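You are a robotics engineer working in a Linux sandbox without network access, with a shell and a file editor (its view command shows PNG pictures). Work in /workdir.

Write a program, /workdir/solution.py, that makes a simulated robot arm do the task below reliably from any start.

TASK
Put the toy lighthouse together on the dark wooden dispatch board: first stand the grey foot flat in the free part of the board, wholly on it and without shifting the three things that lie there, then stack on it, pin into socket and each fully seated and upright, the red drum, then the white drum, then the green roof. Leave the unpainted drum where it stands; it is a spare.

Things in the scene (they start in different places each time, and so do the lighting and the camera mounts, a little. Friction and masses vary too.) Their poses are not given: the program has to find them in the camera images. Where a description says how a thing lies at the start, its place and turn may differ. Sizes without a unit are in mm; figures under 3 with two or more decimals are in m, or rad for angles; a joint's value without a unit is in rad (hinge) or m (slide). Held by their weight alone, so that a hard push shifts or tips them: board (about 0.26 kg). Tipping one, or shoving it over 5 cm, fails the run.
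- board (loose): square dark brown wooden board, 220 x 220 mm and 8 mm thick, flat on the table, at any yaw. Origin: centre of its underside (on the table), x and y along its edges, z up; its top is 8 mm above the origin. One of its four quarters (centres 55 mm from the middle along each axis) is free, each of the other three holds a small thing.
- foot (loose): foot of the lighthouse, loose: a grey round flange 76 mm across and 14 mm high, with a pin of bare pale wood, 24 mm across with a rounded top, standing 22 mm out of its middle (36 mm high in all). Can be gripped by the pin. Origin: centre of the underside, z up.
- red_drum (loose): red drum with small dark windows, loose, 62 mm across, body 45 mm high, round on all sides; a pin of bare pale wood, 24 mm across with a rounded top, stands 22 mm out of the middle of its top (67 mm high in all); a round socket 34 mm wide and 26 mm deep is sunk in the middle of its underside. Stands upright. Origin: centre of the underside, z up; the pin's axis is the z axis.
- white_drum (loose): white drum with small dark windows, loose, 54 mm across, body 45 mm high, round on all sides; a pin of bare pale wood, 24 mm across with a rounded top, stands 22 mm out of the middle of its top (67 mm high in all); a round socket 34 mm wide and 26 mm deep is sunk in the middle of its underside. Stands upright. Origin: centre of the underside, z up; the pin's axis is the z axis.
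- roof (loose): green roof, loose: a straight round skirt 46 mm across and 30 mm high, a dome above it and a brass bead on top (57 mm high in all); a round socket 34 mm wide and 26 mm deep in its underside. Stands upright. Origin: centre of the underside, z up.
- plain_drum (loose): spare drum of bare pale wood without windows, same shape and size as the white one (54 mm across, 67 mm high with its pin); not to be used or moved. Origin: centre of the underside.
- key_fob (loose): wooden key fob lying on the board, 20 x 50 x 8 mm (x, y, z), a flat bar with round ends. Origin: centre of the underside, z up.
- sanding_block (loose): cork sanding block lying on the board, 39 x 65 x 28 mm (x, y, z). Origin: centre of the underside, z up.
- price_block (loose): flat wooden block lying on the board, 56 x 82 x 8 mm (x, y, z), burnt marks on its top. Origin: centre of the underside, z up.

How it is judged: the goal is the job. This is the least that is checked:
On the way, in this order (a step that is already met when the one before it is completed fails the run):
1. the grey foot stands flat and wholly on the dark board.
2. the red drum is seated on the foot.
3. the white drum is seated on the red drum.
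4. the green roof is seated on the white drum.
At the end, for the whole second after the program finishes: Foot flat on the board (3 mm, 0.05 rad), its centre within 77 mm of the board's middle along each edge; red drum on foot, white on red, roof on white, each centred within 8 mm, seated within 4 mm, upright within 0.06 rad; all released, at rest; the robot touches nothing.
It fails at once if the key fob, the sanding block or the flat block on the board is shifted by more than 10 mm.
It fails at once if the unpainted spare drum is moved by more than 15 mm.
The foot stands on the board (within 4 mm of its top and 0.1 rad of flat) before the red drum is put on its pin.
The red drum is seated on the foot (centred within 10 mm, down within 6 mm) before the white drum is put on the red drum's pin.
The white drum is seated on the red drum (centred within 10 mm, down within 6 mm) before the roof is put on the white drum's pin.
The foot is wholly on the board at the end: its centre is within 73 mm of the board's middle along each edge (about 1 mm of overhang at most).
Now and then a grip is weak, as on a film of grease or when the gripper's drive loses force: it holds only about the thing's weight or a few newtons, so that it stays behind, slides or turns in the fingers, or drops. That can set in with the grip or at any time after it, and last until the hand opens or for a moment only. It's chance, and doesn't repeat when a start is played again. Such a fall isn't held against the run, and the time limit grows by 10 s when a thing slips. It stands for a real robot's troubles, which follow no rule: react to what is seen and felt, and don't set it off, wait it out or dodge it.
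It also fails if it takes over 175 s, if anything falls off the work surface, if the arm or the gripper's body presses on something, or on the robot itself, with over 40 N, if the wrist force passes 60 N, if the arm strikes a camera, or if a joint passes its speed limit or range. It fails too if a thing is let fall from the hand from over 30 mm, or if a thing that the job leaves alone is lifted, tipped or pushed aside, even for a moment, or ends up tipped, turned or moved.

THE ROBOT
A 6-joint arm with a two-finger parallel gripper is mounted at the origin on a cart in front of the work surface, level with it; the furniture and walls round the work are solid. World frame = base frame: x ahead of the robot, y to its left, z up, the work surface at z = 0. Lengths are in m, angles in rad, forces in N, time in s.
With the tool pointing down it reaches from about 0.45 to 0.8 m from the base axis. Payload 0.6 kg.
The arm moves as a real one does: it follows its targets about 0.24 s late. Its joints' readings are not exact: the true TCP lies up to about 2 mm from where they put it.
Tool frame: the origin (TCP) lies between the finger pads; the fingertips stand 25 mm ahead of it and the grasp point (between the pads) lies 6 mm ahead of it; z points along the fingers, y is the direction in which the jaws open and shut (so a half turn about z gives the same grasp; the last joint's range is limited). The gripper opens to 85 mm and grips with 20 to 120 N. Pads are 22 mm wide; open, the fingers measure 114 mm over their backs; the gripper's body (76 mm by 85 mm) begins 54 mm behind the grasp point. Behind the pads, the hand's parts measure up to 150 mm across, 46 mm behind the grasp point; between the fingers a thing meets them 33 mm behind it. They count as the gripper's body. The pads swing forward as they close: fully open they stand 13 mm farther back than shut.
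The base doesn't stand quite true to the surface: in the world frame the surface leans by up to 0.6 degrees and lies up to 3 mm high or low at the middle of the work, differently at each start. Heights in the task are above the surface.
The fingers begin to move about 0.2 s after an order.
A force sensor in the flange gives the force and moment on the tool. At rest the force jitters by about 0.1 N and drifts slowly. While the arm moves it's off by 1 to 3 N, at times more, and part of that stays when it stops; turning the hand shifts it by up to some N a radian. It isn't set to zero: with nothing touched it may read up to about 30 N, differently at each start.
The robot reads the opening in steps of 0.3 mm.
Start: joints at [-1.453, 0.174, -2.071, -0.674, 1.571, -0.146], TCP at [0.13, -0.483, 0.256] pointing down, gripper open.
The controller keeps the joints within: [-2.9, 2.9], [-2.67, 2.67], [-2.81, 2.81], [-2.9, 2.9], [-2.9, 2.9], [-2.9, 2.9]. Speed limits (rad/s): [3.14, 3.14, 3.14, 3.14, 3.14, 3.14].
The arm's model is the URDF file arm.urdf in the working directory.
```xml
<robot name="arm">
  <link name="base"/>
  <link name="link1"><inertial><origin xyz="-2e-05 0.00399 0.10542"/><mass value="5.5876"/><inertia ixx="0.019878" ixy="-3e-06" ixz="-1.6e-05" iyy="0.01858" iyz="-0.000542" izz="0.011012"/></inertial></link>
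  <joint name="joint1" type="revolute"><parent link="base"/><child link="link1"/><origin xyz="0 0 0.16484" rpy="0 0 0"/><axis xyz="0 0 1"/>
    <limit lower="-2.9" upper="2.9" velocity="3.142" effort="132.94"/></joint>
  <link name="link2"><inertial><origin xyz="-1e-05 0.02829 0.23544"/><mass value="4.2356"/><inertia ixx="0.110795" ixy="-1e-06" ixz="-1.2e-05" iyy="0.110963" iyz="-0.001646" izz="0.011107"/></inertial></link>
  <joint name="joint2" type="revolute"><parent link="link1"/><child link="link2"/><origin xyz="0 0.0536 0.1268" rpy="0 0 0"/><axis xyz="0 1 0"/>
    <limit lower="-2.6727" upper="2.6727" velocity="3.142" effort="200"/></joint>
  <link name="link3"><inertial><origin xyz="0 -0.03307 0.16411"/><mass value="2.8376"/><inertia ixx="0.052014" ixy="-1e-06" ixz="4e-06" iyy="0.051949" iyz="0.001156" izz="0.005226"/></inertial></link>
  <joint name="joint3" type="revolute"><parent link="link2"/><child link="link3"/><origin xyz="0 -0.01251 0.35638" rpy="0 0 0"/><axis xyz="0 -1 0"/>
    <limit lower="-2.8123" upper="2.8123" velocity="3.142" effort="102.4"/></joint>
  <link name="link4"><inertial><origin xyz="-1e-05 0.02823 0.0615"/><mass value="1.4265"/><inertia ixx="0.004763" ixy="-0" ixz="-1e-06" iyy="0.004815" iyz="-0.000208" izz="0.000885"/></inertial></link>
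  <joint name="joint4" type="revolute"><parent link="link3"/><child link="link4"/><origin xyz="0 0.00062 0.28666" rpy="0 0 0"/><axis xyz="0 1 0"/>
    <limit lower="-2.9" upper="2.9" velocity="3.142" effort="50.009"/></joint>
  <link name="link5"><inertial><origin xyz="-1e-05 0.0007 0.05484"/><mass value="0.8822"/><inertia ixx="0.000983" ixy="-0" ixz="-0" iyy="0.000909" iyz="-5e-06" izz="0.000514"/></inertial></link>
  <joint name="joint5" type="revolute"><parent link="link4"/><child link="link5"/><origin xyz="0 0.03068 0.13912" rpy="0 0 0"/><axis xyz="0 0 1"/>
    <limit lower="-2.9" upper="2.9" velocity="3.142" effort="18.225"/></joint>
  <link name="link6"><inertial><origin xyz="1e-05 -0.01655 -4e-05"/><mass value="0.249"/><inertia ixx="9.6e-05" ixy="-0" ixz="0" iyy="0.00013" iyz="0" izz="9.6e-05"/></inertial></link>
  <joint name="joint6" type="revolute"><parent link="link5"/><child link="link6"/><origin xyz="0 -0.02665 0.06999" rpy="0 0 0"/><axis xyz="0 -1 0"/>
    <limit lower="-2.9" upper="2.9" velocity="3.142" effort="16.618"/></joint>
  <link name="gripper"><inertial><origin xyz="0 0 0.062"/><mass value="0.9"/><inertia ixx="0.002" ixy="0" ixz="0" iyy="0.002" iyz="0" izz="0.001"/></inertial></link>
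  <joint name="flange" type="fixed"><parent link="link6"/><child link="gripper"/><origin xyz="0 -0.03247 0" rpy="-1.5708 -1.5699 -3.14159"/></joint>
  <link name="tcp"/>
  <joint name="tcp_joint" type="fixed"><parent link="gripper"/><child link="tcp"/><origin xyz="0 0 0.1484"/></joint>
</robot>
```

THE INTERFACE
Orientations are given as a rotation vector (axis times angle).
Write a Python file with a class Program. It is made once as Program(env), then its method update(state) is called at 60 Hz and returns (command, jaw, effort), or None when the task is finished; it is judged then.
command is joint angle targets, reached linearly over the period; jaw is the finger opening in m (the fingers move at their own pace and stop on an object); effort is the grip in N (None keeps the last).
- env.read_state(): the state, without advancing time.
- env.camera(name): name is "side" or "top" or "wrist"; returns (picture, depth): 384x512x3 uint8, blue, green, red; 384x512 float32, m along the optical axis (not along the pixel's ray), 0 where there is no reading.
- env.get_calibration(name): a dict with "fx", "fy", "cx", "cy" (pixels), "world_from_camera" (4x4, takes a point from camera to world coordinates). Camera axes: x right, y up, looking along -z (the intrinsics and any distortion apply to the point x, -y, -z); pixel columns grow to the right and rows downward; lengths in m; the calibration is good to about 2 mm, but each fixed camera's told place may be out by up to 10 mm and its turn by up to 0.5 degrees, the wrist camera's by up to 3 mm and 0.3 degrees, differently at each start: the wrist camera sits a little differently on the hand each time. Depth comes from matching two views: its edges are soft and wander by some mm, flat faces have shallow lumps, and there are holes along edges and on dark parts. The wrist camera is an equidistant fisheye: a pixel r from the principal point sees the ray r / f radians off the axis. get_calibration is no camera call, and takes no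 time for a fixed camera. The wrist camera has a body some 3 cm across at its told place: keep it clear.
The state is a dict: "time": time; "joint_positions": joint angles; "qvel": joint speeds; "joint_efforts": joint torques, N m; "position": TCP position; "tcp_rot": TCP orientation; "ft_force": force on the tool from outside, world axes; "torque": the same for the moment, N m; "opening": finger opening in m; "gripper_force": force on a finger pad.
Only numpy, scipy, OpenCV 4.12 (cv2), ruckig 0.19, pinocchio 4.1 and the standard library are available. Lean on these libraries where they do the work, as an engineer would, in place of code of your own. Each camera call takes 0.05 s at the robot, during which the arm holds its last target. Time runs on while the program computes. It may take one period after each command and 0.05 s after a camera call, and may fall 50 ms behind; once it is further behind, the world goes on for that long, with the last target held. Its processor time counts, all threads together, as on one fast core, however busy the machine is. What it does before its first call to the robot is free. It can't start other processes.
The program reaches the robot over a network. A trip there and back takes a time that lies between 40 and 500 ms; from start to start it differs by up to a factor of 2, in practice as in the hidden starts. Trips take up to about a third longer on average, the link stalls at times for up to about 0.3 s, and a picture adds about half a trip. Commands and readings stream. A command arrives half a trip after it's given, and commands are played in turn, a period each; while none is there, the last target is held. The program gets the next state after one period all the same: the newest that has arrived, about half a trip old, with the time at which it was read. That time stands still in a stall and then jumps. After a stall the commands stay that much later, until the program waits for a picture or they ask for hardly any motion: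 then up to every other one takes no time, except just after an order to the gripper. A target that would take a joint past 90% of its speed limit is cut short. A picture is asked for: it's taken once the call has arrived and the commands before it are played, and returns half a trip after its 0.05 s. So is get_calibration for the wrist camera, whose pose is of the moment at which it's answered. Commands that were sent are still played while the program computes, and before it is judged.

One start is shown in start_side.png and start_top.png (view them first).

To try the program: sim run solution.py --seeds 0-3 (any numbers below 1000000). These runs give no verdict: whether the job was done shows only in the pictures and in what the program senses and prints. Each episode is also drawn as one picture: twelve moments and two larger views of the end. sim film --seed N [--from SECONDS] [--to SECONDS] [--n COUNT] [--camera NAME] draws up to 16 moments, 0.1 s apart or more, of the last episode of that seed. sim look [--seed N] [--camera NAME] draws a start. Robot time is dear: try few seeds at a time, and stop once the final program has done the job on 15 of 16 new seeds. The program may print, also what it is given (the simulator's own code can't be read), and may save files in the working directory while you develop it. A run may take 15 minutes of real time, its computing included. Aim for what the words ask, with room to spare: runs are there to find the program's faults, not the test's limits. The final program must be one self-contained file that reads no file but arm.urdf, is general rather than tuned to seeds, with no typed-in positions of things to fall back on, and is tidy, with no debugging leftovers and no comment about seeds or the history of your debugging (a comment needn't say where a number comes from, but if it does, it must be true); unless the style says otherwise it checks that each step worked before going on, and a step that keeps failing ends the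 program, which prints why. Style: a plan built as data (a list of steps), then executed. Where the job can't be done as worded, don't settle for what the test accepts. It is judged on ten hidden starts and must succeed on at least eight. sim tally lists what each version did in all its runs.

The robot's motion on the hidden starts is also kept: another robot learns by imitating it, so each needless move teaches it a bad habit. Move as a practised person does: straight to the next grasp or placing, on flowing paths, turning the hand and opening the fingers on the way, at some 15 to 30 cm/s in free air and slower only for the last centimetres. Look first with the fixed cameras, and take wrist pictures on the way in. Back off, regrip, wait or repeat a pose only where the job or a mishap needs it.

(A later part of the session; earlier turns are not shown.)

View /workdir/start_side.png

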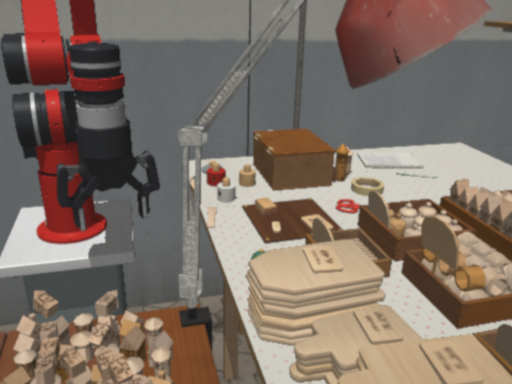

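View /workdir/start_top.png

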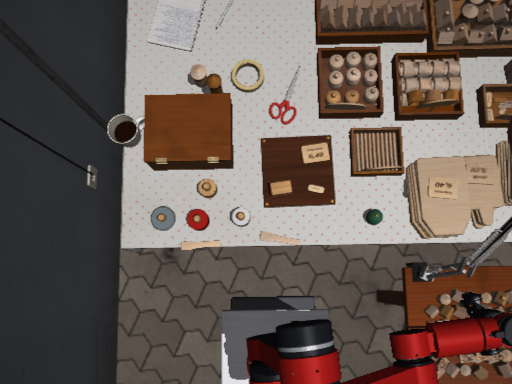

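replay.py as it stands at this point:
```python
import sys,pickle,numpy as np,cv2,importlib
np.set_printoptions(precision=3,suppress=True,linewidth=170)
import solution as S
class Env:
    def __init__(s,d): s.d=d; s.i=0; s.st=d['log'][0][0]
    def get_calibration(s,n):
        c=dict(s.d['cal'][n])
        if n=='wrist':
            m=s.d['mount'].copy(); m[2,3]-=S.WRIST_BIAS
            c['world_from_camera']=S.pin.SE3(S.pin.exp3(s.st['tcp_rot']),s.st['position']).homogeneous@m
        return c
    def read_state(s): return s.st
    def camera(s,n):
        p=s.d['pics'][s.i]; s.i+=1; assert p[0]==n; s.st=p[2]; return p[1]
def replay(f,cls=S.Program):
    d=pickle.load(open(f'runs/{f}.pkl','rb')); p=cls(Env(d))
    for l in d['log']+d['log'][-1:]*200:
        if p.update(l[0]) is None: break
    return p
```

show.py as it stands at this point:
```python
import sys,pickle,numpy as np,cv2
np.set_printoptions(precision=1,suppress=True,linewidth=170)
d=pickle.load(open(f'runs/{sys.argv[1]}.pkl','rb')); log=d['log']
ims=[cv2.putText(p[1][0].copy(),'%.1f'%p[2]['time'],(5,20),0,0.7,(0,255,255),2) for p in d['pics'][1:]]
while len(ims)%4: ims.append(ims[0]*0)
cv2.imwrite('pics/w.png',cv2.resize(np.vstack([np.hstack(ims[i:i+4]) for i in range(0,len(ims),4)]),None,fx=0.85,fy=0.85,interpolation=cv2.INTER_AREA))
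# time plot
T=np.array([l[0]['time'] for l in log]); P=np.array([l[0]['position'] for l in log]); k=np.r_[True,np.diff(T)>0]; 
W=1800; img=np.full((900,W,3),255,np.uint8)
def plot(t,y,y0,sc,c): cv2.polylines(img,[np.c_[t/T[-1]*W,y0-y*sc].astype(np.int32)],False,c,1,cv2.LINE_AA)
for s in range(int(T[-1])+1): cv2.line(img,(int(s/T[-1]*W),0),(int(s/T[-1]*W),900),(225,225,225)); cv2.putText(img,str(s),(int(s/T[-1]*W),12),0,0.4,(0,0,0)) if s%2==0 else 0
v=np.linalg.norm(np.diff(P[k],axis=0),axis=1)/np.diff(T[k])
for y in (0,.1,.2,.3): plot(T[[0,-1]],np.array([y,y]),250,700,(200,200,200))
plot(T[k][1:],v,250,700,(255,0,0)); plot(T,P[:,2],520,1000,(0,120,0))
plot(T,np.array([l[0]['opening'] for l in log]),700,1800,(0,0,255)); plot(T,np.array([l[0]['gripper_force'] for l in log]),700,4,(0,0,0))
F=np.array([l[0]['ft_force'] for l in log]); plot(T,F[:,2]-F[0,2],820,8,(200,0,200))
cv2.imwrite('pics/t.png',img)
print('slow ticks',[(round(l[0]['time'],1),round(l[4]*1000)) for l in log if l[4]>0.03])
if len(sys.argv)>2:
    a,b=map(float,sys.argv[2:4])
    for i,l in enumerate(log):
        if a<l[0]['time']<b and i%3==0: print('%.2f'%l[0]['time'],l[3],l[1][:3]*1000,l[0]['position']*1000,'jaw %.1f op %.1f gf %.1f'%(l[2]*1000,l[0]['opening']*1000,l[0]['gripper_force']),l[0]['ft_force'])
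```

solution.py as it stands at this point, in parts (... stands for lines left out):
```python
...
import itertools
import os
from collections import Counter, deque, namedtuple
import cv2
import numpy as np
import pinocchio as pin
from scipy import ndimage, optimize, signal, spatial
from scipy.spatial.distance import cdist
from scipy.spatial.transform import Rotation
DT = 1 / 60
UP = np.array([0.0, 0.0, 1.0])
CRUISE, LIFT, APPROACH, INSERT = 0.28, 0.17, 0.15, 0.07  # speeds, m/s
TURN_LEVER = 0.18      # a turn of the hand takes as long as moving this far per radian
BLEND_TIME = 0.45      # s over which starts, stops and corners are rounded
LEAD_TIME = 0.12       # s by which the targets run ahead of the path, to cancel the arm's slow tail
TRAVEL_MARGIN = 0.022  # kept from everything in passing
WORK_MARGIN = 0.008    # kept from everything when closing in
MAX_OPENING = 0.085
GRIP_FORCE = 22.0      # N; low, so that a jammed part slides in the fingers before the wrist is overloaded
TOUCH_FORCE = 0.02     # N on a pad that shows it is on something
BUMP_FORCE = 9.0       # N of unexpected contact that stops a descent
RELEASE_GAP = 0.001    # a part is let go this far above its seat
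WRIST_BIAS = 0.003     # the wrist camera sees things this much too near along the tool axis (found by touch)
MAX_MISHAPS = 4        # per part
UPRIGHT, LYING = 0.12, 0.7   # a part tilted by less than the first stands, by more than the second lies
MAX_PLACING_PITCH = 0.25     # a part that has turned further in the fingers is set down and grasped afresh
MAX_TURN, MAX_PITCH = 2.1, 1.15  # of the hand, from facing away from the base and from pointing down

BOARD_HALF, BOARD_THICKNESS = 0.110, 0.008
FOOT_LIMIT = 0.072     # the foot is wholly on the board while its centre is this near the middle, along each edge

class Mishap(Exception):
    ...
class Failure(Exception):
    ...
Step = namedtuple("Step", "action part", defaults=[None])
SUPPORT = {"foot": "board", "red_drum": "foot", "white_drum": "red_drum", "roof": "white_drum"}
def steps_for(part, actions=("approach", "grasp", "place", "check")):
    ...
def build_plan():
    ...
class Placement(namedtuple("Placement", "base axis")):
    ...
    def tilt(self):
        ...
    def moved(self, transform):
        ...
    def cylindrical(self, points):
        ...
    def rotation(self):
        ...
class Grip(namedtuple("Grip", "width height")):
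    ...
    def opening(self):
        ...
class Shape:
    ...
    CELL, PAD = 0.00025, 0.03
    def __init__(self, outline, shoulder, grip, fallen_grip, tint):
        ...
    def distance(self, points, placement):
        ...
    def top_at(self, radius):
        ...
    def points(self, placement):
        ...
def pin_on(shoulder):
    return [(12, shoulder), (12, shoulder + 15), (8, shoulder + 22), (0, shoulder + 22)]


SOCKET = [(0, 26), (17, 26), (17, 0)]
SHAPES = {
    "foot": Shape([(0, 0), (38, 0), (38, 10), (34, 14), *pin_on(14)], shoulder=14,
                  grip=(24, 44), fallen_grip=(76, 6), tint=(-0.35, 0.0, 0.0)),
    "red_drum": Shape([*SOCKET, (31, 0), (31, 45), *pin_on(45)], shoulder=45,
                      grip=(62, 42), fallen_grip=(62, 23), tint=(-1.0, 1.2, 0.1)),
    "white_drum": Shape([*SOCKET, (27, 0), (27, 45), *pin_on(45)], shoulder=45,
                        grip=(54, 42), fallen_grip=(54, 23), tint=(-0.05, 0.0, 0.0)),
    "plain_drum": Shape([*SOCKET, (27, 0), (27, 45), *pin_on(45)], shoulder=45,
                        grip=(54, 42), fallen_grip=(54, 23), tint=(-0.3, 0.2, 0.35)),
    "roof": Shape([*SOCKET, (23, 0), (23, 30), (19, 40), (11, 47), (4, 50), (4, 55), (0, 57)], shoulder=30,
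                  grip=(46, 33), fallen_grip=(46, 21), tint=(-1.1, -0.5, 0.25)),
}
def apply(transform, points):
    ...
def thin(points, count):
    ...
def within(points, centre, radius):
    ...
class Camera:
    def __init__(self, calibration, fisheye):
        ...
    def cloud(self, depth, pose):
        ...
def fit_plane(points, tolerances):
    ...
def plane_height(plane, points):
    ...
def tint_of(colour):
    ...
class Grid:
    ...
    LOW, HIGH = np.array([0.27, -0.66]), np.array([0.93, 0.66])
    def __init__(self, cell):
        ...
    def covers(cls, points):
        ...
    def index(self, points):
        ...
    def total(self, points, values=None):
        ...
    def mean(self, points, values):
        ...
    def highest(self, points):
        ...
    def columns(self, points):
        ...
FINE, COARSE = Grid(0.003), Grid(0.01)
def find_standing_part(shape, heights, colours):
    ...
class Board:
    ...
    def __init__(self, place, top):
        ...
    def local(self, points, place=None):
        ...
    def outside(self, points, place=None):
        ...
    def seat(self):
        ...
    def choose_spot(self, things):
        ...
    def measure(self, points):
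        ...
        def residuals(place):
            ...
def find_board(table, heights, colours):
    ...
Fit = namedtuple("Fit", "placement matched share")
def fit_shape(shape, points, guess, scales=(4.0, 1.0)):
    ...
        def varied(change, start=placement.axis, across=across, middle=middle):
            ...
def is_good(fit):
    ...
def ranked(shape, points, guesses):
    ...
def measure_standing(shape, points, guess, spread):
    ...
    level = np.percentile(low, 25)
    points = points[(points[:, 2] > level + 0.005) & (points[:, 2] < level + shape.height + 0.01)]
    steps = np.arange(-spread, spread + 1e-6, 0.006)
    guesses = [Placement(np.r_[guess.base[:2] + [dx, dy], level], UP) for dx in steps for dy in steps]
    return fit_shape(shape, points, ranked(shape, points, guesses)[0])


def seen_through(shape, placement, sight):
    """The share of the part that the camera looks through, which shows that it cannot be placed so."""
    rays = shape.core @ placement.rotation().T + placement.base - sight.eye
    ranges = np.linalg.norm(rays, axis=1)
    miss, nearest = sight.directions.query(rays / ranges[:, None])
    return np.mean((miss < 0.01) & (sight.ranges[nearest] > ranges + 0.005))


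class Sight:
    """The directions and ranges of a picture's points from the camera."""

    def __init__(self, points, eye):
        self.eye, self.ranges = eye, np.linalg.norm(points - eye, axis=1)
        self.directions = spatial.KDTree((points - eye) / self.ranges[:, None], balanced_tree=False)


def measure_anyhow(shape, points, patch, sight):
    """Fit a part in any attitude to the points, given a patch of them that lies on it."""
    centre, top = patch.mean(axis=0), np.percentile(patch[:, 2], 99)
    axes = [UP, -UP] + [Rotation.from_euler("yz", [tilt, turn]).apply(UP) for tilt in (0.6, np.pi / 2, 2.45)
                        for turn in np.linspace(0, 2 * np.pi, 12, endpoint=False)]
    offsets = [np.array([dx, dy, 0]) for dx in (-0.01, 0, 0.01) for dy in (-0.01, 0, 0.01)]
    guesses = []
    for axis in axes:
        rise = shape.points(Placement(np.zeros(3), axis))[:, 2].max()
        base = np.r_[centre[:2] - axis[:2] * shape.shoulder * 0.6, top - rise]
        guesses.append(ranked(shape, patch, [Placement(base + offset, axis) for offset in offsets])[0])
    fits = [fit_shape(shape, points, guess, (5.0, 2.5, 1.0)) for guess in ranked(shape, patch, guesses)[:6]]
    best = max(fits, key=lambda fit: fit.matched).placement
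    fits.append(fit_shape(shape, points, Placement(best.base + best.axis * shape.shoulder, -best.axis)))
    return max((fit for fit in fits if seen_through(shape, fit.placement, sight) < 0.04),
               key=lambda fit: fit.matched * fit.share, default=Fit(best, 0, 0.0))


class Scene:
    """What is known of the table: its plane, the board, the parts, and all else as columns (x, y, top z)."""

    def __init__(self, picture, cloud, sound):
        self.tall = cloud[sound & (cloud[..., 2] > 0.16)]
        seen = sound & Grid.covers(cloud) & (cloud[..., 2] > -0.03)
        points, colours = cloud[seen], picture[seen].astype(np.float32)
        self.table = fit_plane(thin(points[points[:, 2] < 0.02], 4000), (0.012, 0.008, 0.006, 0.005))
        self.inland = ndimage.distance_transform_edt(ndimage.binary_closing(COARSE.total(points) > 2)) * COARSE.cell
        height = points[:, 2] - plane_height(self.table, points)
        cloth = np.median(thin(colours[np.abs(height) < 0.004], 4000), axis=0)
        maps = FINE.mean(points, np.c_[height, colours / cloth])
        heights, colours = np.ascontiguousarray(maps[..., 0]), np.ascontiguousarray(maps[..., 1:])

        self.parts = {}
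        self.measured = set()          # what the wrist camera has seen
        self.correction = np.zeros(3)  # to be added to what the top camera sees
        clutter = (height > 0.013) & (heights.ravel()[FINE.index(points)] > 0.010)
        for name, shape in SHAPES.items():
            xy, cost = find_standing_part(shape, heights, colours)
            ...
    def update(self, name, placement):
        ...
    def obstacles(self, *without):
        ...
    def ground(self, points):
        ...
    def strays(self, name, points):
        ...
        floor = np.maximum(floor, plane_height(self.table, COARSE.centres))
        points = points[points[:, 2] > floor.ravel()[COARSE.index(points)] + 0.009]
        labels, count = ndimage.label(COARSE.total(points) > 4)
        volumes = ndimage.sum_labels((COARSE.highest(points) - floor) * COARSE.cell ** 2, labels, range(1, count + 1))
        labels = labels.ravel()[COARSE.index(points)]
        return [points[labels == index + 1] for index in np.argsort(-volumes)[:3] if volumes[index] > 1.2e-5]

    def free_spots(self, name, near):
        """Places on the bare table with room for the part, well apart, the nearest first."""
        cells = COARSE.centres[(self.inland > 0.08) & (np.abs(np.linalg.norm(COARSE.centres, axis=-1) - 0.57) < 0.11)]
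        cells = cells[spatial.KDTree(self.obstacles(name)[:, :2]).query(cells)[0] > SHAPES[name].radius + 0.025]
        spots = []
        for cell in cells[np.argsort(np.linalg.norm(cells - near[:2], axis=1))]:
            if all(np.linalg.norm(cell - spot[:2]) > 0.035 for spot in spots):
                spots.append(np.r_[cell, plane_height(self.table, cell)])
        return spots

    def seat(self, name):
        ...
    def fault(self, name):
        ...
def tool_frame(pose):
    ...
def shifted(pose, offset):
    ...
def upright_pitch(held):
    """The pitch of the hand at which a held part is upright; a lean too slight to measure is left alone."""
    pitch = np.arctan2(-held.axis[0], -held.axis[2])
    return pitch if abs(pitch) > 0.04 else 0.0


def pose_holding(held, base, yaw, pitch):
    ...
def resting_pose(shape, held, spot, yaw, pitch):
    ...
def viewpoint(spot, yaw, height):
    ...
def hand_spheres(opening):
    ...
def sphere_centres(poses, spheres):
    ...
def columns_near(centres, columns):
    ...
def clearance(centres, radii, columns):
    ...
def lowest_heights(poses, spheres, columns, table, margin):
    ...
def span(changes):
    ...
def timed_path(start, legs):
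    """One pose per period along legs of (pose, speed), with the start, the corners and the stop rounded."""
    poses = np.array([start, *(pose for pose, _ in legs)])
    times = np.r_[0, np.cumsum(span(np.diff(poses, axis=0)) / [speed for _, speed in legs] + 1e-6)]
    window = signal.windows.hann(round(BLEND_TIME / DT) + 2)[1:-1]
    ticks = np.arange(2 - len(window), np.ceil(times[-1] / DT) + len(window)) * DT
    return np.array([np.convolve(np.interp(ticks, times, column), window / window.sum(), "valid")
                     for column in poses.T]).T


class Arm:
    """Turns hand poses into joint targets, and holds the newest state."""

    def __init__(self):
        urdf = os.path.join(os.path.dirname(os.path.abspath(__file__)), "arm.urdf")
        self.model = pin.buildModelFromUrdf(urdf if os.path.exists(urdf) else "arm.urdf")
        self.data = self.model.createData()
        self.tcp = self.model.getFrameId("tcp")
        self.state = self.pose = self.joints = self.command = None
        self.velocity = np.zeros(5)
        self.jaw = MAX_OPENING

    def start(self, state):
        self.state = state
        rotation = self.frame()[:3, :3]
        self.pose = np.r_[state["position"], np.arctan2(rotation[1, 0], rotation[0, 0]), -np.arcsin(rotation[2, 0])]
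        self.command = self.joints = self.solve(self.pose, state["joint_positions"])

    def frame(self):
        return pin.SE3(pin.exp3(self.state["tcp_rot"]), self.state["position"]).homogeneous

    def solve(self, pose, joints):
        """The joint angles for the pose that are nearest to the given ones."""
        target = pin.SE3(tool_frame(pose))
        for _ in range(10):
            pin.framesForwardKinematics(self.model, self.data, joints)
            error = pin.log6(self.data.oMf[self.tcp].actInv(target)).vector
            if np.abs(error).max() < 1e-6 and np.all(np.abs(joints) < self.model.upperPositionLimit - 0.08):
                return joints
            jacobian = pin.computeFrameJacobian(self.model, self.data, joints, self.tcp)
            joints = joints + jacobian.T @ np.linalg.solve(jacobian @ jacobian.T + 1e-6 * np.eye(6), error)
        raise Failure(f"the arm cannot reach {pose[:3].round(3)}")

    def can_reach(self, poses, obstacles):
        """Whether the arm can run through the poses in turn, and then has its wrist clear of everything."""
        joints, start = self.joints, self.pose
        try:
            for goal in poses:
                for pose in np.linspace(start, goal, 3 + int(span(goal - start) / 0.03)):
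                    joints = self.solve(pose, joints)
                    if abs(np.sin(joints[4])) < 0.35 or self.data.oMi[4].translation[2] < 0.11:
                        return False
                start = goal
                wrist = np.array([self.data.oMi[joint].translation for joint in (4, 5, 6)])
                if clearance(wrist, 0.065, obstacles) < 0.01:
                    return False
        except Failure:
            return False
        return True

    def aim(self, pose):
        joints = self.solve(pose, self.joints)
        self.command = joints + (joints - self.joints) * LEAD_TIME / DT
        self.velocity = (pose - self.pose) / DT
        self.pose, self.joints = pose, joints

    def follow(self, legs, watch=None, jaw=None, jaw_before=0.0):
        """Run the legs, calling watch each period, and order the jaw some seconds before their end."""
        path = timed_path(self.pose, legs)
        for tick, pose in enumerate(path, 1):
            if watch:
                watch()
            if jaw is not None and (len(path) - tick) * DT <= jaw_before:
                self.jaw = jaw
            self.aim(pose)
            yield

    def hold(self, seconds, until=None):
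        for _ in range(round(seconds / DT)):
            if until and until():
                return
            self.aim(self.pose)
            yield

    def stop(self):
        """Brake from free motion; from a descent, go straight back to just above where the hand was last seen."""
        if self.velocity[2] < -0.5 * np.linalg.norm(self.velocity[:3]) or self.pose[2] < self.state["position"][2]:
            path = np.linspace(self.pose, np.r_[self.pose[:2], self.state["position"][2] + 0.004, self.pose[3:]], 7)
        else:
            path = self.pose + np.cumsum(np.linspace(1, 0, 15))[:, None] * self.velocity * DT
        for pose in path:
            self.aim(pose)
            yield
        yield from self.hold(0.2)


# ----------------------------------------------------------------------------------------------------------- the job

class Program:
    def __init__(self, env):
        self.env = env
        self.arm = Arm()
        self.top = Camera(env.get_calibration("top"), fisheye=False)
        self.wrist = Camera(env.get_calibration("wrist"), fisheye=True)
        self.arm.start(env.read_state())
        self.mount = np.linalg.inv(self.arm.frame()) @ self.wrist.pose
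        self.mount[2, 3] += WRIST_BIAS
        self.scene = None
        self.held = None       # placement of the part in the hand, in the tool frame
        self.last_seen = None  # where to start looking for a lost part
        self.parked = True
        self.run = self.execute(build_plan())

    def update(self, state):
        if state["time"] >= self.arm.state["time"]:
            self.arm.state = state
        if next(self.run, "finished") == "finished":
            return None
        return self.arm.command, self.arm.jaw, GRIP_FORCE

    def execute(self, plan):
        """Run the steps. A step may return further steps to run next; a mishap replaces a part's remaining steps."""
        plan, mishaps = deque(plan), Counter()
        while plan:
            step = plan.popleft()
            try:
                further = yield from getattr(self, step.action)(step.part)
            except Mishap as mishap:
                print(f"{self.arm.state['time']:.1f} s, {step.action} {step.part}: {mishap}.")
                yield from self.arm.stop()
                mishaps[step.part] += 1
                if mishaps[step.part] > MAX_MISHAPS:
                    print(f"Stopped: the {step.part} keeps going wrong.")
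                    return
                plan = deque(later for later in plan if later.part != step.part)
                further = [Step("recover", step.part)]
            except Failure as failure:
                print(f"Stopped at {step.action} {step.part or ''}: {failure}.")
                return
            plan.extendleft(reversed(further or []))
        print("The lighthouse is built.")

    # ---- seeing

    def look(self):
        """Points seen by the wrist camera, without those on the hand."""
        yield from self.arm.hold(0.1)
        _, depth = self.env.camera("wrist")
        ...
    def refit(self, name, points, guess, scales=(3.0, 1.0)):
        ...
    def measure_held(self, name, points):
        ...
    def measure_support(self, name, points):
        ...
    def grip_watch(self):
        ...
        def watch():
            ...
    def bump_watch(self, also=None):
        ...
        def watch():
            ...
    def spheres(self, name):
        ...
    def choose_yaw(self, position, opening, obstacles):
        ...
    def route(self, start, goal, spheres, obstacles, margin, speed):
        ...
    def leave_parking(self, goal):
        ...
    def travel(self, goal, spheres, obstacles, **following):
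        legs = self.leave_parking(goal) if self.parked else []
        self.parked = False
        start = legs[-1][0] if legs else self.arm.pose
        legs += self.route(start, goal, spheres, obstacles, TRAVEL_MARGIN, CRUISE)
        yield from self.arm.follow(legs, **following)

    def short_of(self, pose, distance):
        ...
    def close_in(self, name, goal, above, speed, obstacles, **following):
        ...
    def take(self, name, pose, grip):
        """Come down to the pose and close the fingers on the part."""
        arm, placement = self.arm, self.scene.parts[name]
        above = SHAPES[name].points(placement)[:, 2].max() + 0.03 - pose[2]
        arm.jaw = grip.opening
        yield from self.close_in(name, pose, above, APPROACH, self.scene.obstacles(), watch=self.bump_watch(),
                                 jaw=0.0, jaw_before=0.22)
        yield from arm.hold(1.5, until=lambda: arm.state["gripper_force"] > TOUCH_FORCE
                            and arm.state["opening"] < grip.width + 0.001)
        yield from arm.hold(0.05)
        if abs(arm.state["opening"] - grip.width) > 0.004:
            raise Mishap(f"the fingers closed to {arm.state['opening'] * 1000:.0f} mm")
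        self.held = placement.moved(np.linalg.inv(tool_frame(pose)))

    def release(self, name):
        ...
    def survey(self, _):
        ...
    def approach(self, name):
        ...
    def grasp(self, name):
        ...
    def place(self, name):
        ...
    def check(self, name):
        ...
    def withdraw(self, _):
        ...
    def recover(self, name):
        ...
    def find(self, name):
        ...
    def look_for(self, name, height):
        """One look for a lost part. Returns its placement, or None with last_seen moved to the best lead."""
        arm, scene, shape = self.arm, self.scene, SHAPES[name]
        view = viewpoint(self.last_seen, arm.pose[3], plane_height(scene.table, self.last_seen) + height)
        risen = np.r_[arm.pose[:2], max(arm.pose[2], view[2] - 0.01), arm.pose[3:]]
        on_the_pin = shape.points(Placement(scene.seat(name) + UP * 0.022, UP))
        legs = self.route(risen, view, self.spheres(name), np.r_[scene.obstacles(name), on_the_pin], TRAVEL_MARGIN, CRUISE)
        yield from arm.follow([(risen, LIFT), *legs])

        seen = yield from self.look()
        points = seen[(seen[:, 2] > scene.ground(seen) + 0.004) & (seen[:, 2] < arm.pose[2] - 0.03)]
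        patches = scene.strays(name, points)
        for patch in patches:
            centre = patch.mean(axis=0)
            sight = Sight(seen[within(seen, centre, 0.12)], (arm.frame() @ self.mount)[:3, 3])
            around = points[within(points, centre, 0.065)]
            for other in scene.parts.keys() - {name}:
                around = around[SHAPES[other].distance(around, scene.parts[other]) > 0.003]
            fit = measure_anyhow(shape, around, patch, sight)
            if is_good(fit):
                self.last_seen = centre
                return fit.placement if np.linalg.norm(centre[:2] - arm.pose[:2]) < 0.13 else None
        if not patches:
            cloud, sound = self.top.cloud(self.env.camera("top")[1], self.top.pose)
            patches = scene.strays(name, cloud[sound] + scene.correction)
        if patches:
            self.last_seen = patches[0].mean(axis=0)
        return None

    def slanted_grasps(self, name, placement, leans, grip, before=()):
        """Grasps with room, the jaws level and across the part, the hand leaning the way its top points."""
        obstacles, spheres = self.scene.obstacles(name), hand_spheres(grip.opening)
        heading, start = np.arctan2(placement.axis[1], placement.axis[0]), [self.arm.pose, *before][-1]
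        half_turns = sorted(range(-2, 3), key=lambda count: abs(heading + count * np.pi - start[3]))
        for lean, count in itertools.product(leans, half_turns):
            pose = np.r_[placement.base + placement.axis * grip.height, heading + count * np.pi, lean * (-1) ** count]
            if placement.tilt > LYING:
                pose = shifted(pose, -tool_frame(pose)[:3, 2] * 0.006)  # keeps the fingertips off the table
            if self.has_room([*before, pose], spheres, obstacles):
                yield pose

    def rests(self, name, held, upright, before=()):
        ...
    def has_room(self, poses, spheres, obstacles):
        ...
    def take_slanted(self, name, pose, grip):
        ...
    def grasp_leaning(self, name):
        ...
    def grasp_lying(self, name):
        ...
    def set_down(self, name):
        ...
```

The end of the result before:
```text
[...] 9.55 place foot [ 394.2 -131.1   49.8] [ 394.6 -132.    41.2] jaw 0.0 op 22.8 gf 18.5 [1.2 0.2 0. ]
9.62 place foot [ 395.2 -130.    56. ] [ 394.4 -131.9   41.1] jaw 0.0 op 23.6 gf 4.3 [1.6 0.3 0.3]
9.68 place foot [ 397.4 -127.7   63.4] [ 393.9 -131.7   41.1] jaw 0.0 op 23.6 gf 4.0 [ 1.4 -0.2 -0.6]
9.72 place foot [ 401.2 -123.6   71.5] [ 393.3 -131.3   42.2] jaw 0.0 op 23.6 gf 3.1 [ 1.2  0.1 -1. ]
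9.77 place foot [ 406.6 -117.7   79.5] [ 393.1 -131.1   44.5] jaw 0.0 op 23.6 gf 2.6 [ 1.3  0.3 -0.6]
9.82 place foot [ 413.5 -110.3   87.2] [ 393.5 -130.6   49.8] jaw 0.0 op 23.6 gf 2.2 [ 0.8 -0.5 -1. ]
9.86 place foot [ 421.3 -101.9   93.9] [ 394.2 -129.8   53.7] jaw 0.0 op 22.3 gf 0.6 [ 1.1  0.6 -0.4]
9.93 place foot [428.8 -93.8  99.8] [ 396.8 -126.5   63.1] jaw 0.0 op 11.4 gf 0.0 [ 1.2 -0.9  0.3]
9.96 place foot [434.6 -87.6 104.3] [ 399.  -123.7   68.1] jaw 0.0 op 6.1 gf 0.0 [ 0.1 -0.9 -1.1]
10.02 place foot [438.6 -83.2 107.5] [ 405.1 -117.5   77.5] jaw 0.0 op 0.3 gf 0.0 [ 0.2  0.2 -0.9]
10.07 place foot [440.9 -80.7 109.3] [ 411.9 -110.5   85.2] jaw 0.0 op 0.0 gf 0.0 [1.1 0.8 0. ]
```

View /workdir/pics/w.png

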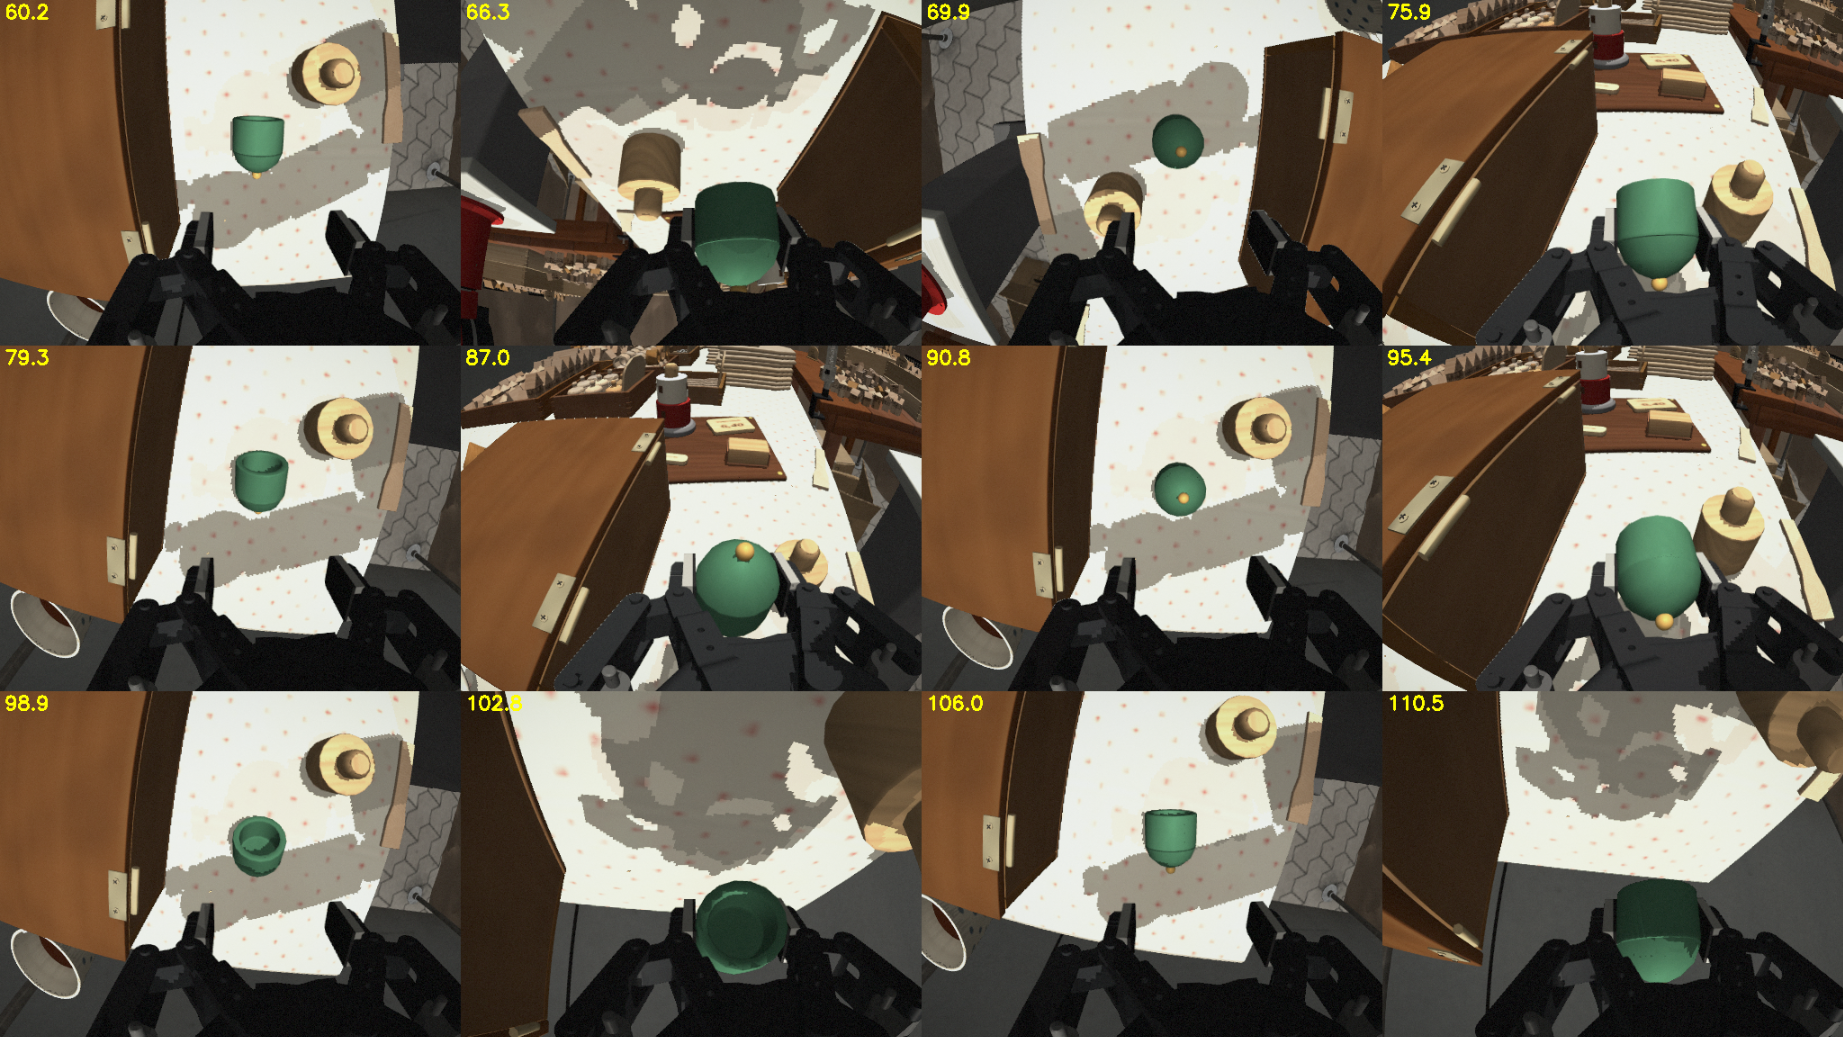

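```bash
cd /workdir; cat > t13.py <<'E'
from replay import *
import glob,io,contextlib
o=S.fit_shape; acc={n:[] for n in S.SHAPES}; tl={n:[] for n in S.SHAPES}
def f(shape,points,guess,*a):
    r=o(shape,points,guess,*a); n=[k for k in S.SHAPES if S.SHAPES[k] is shape][0]
    if S.is_good(r): rr,h=r.placement.cylindrical(points); acc[n].append(np.c_[rr,h][shape.distance(points,r.placement)<0.004]); tl[n].append((np.arccos(abs(r.placement.axis[2])),r.matched,r.share))
    return r
S.fit_shape=f
for k in (77898745,919002970,151098529,649549807,54048592,364251249):
    d=pickle.load(open(f'runs/{k}.pkl','rb')); p=S.Program(Env(d)); 
    # feed each picture with the state it was taken in
    pics=d['pics']; p.scene=S.Scene(pics[0][1][0],*p.top.cloud(pics[0][1][1],p.top.pose))
    for j,n in enumerate(S.SUPPORT):
        p.env.i=1+3*j
        def look():
            g=p.look()
            try:
                while True: next(g)
            except StopIteration as e: return e.value
        fit=S.measure_standing(S.SHAPES[n],look(),p.scene.parts[n],0.03); p.scene.update(n,fit.placement)
        p.held=S.Placement(np.array([0,0,S.SHAPES[n].grip.height]),-S.UP); pts=look(); p.measure_held(n,pts); p.measure_support(n,pts)
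        fit=p.refit(n,look(),S.Placement(p.scene.seat(n),S.UP)); p.scene.update(n,fit.placement)
img=np.zeros((720,1800,3),np.uint8)
for k,n in enumerate(('foot','red_drum','roof')):
    A=np.vstack(acc[n]); H=np.histogram2d(700-A[:,1]*1e4,A[:,0]*1e4,bins=(720,600),range=((0,720),(0,600)))[0]
    im=cv2.cvtColor(np.clip(H*40,0,255).astype(np.uint8),cv2.COLOR_GRAY2BGR)
    for g in range(0,701,100): cv2.line(im,(0,g),(500,g),(80,60,0)); cv2.line(im,(g,0),(g,720),(80,60,0))
    O=S.SHAPES[n].outline*1e4; cv2.polylines(im,[np.c_[O[:,0],700-O[:,1]].astype(np.int32)],False,(0,0,255)); img[:,k*600:k*600+600]=im
cv2.imwrite('pics/a.png',img)
for n in S.SUPPORT: t=np.array(tl[n]); print(n,t[:,0],t[:,1].min(),t[:,2].min())
E
python3 t13.py
```

View /workdir/pics/a.png

```text
foot [0.017 0.017 0.016 0.017 0.006 0.015 0.016 0.006 0.009 0.009 0.01  0.011 0.006 0.019 0.017 0.017 0.013 0.005 0.01  0.007 0.017 0.015 0.009 0.015] 4123.0 0.9883318928262749
red_drum [0.013 0.015 0.007 0.017 0.006 0.008 0.007 0.002 0.012 0.01  0.009 0.005 0.013 0.012 0.009 0.012 0.011 0.011 0.005 0.012 0.011 0.009 0.009 0.005] 3519.0 0.9932945909700491
white_drum [0.018 0.018 0.015 0.011 0.003 0.005 0.006 0.011 0.017 0.004 0.006 0.005 0.013 0.014 0.011 0.016 0.013 0.009 0.011 0.004 0.009 0.01  0.011 0.008] 2913.0 0.9929193899782135
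roof [0.003 0.039 0.022 0.012 0.025 0.016 0.026 0.018 0.012 0.024 0.024 0.021 0.017 0.01  0.014 0.011 0.007 0.005] 2229.0 0.9987791851060583
```

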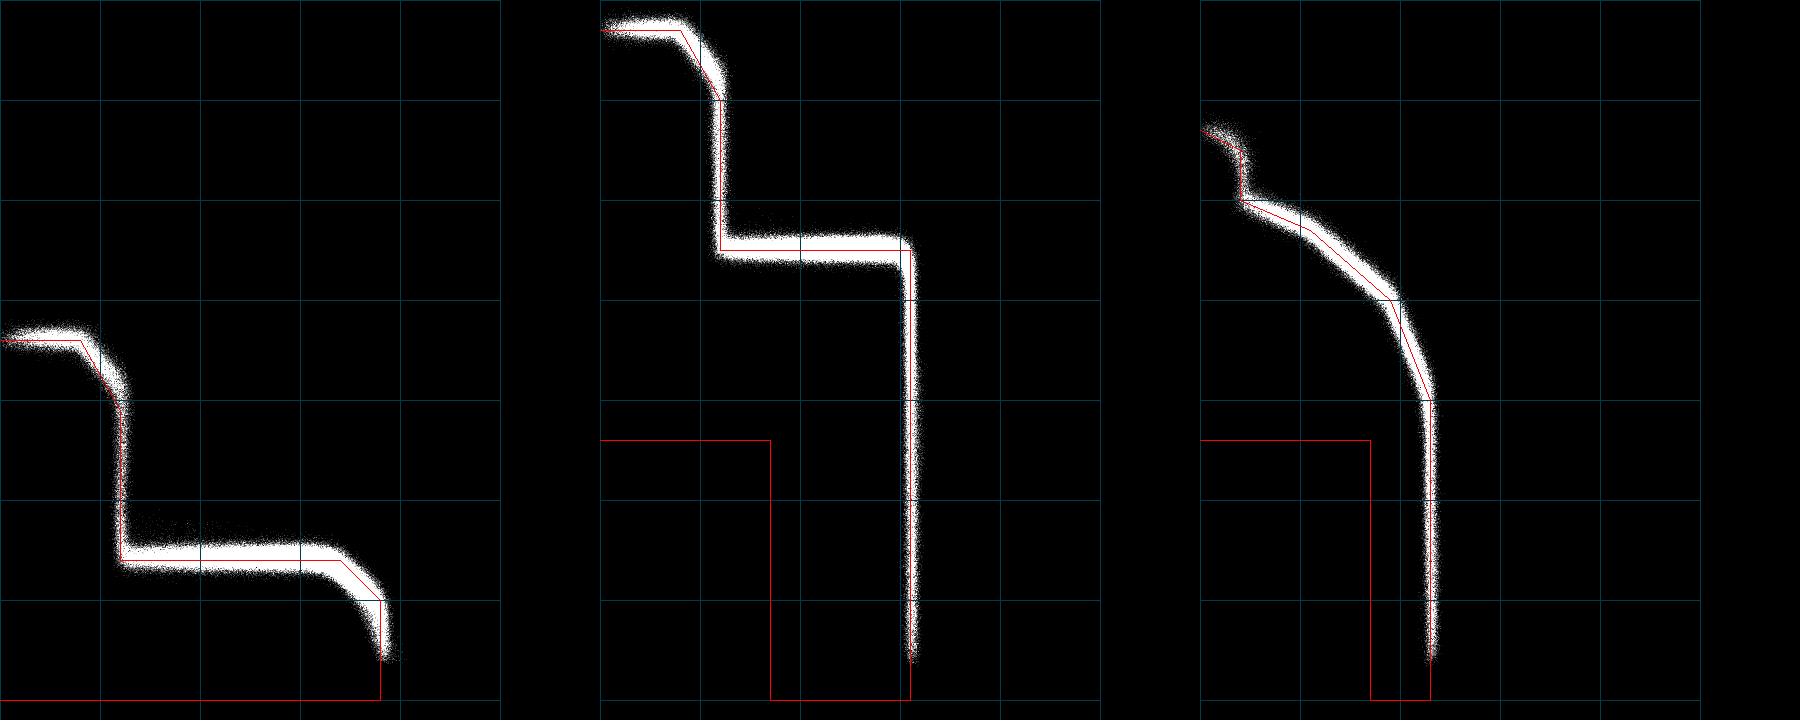

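```bash
cd /workdir; python3 - <<'E'
exec(open('ed.py').read())
rep("(12, shoulder + 15)","(12, shoulder + 17)")
rep("abs(pitch) > 0.04","abs(pitch) > 0.06")
between("def seen_through(","class Scene:",'''class Sight:
    """The directions and ranges of a picture's points from the camera."""

    def __init__(self, points, eye):
        self.eye, self.ranges = eye, np.linalg.norm(points - eye, axis=1)
        self.directions = spatial.KDTree((points - eye) / self.ranges[:, None], balanced_tree=False)

    def sees_through(self, points):
        """The share of the points that lie in space which the picture shows to be empty."""
        ranges = np.linalg.norm(points - self.eye, axis=1)
        miss, nearest = self.directions.query((points - self.eye) / ranges[:, None])
        return np.mean((miss < 0.01) & (self.ranges[nearest] > ranges + 0.005))


def measure_anyhow(shape, points, patch, sight, table):
    """Fit a part in any attitude to the points, given a patch of them that lies on it."""
    centre, top = patch.mean(axis=0), np.percentile(patch[:, 2], 99.5)
    offsets = [np.array([dx, dy, 0]) for dx in (-0.01, 0, 0.01) for dy in (-0.01, 0, 0.01)]

    def guess_along(axis):
        rise = shape.points(Placement(np.zeros(3), axis))[:, 2].max()
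        base = np.r_[centre[:2] - axis[:2] * shape.shoulder * 0.6, top - rise]
        return ranked(shape, patch, [Placement(base + offset, axis) for offset in offsets])[0]

    def possible(fit):
        solid = shape.core @ fit.placement.rotation().T + fit.placement.base
        return is_good(fit) and sight.sees_through(solid) < 0.04 and np.all(solid[:, 2] > plane_height(table, solid) - 0.003)

    standing = fit_shape(shape, points, guess_along(UP))
    if possible(standing) and standing.placement.tilt < UPRIGHT and standing.share > 0.95:
        return standing.placement
    guesses = [guess_along(Rotation.from_euler("yz", [tilt, turn]).apply(UP))
               for tilt in (0.6, np.pi / 2, 2.2, 2.7) for turn in np.linspace(0, 2 * np.pi, 12, endpoint=False)]
    fits = [standing] + [fit_shape(shape, points, guess, (5.0, 2.5, 1.0)) for guess in ranked(shape, patch, guesses)[:8]]
    best = max(fits, key=lambda fit: fit.matched).placement
    fits.append(fit_shape(shape, points, Placement(best.base + best.axis * shape.shoulder, -best.axis)))
    return max(filter(possible, fits), key=lambda fit: fit.matched * fit.share, default=Fit(None, 0, 0.0)).placement


''')
rep("    def free_spots(self",'''    def search(self, name, seen, eye):
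        """Look for the part among a wrist picture's points. Returns its placement and place; either may be None."""
        points = seen[seen[:, 2] > self.ground(seen) + 0.004]
        patches = self.strays(name, points)
        for patch in patches:
            centre = patch.mean(axis=0)
            around = points[within(points, centre, 0.065)]
            for other in self.parts.keys() - {name}:
                around = around[SHAPES[other].distance(around, self.parts[other]) > 0.003]
            sight = Sight(seen[within(seen, centre, 0.12)], eye)
            placement = measure_anyhow(SHAPES[name], around, patch, sight, self.table)
            if placement is not None:
                return placement, centre
        return None, patches[0].mean(axis=0) if patches else None

    def free_spots(self''')
between("        seen = yield from self.look()","    def slanted_grasps(",'''        seen = yield from self.look()
        placement, place = scene.search(name, seen[seen[:, 2] < arm.pose[2] - 0.03], (arm.frame() @ self.mount)[:3, 3])
        if place is None:
            cloud, sound = self.top.cloud(self.env.camera("top")[1], self.top.pose)
            patches = scene.strays(name, cloud[sound] + scene.correction)
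            place = patches[0].mean(axis=0) if patches else self.last_seen
        self.last_seen = place
        return placement if np.linalg.norm(place[:2] - arm.pose[:2]) < 0.13 else None

''')
# every extra attempt counts
between("    def execute(self","    # ---- seeing",'''    def execute(self, plan):
        """Run the steps. A step may return further steps to run next; a mishap replaces a part's remaining steps."""
        plan, tries = deque(plan), Counter()
        while plan:
            step = plan.popleft()
            tries[step] += 1
            try:
                if tries[step] > MAX_TRIES:
                    raise Failure(f"this step has been tried {MAX_TRIES} times, and the part keeps going wrong")
                further = yield from getattr(self, step.action)(step.part)
            except Mishap as mishap:
                print(f"{self.arm.state['time']:.1f} s, {step.action} {step.part}: {mishap}.")
                yield from self.arm.stop()
                plan = deque(later for later in plan if later.part != step.part)
                further = [Step("recover", step.part)]
            except Failure as failure:
                print(f"Stopped at {step.action} {step.part or ''}: {failure}.")
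                return
            plan.extendleft(reversed(further or []))
        print("The lighthouse is built.")

''')
rep("MAX_MISHAPS = 4        # per part\n","MAX_TRIES = 6          # of any one step\n")
# straight lift-off
rep('''        start = legs[-1][0] if legs else self.arm.pose
''','''        if self.held is not None:  # straight up first, so that a part which stays behind is not dragged
            legs.append((np.r_[self.arm.pose[:2], max(self.arm.pose[2], self.lifted), self.arm.pose[3:]], LIFT))
        start = legs[-1][0] if legs else self.arm.pose
''')
rep("        self.held = placement.moved(np.linalg.inv(tool_frame(pose)))\n","        self.held, self.lifted = placement.moved(np.linalg.inv(tool_frame(pose))), pose[2] + 0.032\n")
rep("        self.last_seen = None ","        self.lifted = None     # height from which the hand may move sideways with it\n        self.last_seen = None ")
save()
E
cat > t14.py <<'E'
from replay import *
import time
class P(S.Program):
    def find(s,name):
        if name=='roof': raise S.Failure('here')
        return (yield from super().find(name))
for k,t0 in ((859585906,58),(231841757,37),(864479068,35)):
    d=pickle.load(open(f'runs/{k}.pkl','rb')); p=S.Program(Env(d)); pics=d['pics']
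    sc=p.scene=S.Scene(pics[0][1][0],*p.top.cloud(pics[0][1][1],p.top.pose))
    def look(i):
        p.env.i=i; p.arm.state=pics[i][2]; g=p.look()
        try:
            while True: next(g)
        except StopIteration as e: return e.value
    sc.update('foot',S.measure_standing(S.SHAPES['foot'],look(1),sc.parts['foot'],0.03).placement)
    for n in ('foot','red_drum','white_drum'): sc.parts[n]=S.Placement(sc.seat(n),S.UP)
    ims=[]
    for i,pc in enumerate(pics):
        if pc[0]=='wrist' and pc[2]['time']>t0 and pc[2]['opening']>0.06 and pc[2]['position'][2]<0.145:
            seen=look(i); t=time.time(); pl,c=sc.search('roof',seen[seen[:,2]<pc[2]['position'][2]-0.03],(p.arm.frame()@p.mount)[:3,3])
            print('%.1f'%pc[2]['time'],pl,None if pl is None else '%.2f'%pl.tilt,'%.2fs'%(time.time()-t))
    if k==864479068: cv2.imwrite('pics/w.png',pics[-1][1][0])
E
python3 t14.py; python3 - <<'E'
import pickle,numpy as np
for k in (859585906,231841757):
    log=pickle.load(open(f'/workdir/runs/{k}.pkl','rb'))['log']; last=None
    for l in log:
        v=abs(l[0]['qvel'])
        if v.max()>2.2 and (last is None or l[0]['time']>last+1): last=l[0]['time']; print(k,l[0]['time'],l[3],v.round(1),l[0]['joint_positions'].round(2))
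E
```

View /workdir/pics/w.png

```text
60.2 Placement(base=array([0.495, 0.253, 0.02 ]), axis=array([0.023, 0.999, 0.028])) 1.54 0.67s
69.9 Placement(base=array([ 0.495,  0.28 , -0.001]), axis=array([-0.008, -0.007,  1.   ])) 0.01 0.09s
79.3 Placement(base=array([0.498, 0.256, 0.03 ]), axis=array([-0.184,  0.912, -0.366])) 1.94 0.64s
90.8 Placement(base=array([ 0.495,  0.28 , -0.001]), axis=array([-0.015, -0.023,  1.   ])) 0.03 0.13s
98.9 Placement(base=array([0.496, 0.288, 0.039]), axis=array([-0.156,  0.7  , -0.697])) 2.34 0.47s
106.0 Placement(base=array([0.478, 0.296, 0.021]), axis=array([-0.231,  0.973,  0.012])) 1.56 0.64s
114.0 Placement(base=array([ 0.477,  0.321, -0.001]), axis=array([ 0.005, -0.009,  1.   ])) 0.01 0.14s
121.7 Placement(base=array([0.465, 0.298, 0.02 ]), axis=array([0.065, 0.998, 0.028])) 1.54 0.48s
129.7 Placement(base=array([ 0.467,  0.321, -0.001]), axis=array([-0.005, -0.012,  1.   ])) 0.01 0.10s
136.6 Placement(base=array([ 0.466,  0.33 , -0.001]), axis=array([ 0.016, -0.018,  1.   ])) 0.02 0.11s
38.0 Placement(base=array([0.546, 0.069, 0.006]), axis=array([0.017, 0.205, 0.979])) 0.21 0.69s
45.1 Placement(base=array([0.487, 0.124, 0.002]), axis=array([-0.023,  0.024,  0.999])) 0.03 0.07s
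53.6 Placement(base=array([0.478, 0.142, 0.033]), axis=array([ 0.458, -0.807, -0.374])) 1.95 0.74s
60.1 Placement(base=array([0.474, 0.15 , 0.024]), axis=array([ 0.509, -0.861,  0.001])) 1.57 0.66s
70.0 Placement(base=array([0.486, 0.13 , 0.001]), axis=array([-0.011, -0.045,  0.999])) 0.05 0.13s
78.5 Placement(base=array([0.494, 0.112, 0.033]), axis=array([-0.445,  0.817, -0.367])) 1.95 0.66s
88.2 Placement(base=array([0.454, 0.112, 0.001]), axis=array([0.011, 0.03 , 0.999])) 0.03 0.11s
36.4 None None 0.79s
859585906 54.7667 place roof [0.3 0.5 0.5 2.2 0.7 1.9] [ 0.59  0.85 -2.05 -1.43  0.83  1.43]
859585906 63.9333 set_down roof [0.  0.2 1.2 2.2 0.1 1.7] [ 0.6   0.74 -1.7  -0.54  0.95  2.1 ]
859585906 75.2333 set_down roof [0.2 0.4 0.4 2.3 0.8 1.9] [ 0.66  1.01 -1.98 -1.49  0.75  1.48]
859585906 86.275 set_down roof [0.2 0.4 0.5 2.2 0.9 2. ] [ 0.65  0.88 -2.02 -1.39  0.79  1.47]
859585906 117.875 set_down roof [0.4 0.3 1.3 2.2 1.  0.8] [ 0.6   0.83 -1.66 -0.61  1.22  2.3 ]
859585906 120.8917 find roof [0.2 0.7 1.5 2.2 0.8 1. ] [ 0.67  0.77 -1.37 -0.07  1.05  2.41]
231841757 49.1917 set_down roof [0.4 0.  0.9 2.2 1.  0.9] [-0.09  0.54 -1.99 -0.58  2.04 -2.3 ]
231841757 66.1083 set_down roof [0.3 0.  0.8 2.2 1.1 1.6] [ 0.43  0.83 -2.06 -1.02  0.71  1.96]
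231841757 73.7583 set_down roof [0.3 0.  1.  2.2 0.8 0.9] [ 0.01  0.57 -2.04 -0.78  1.82  0.74]
231841757 80.9583 grasp_lying roof [0.2 0.5 0.8 2.2 0.6 1.6] [ 0.39  0.67 -2.1  -1.01  0.89 -1.26]
```

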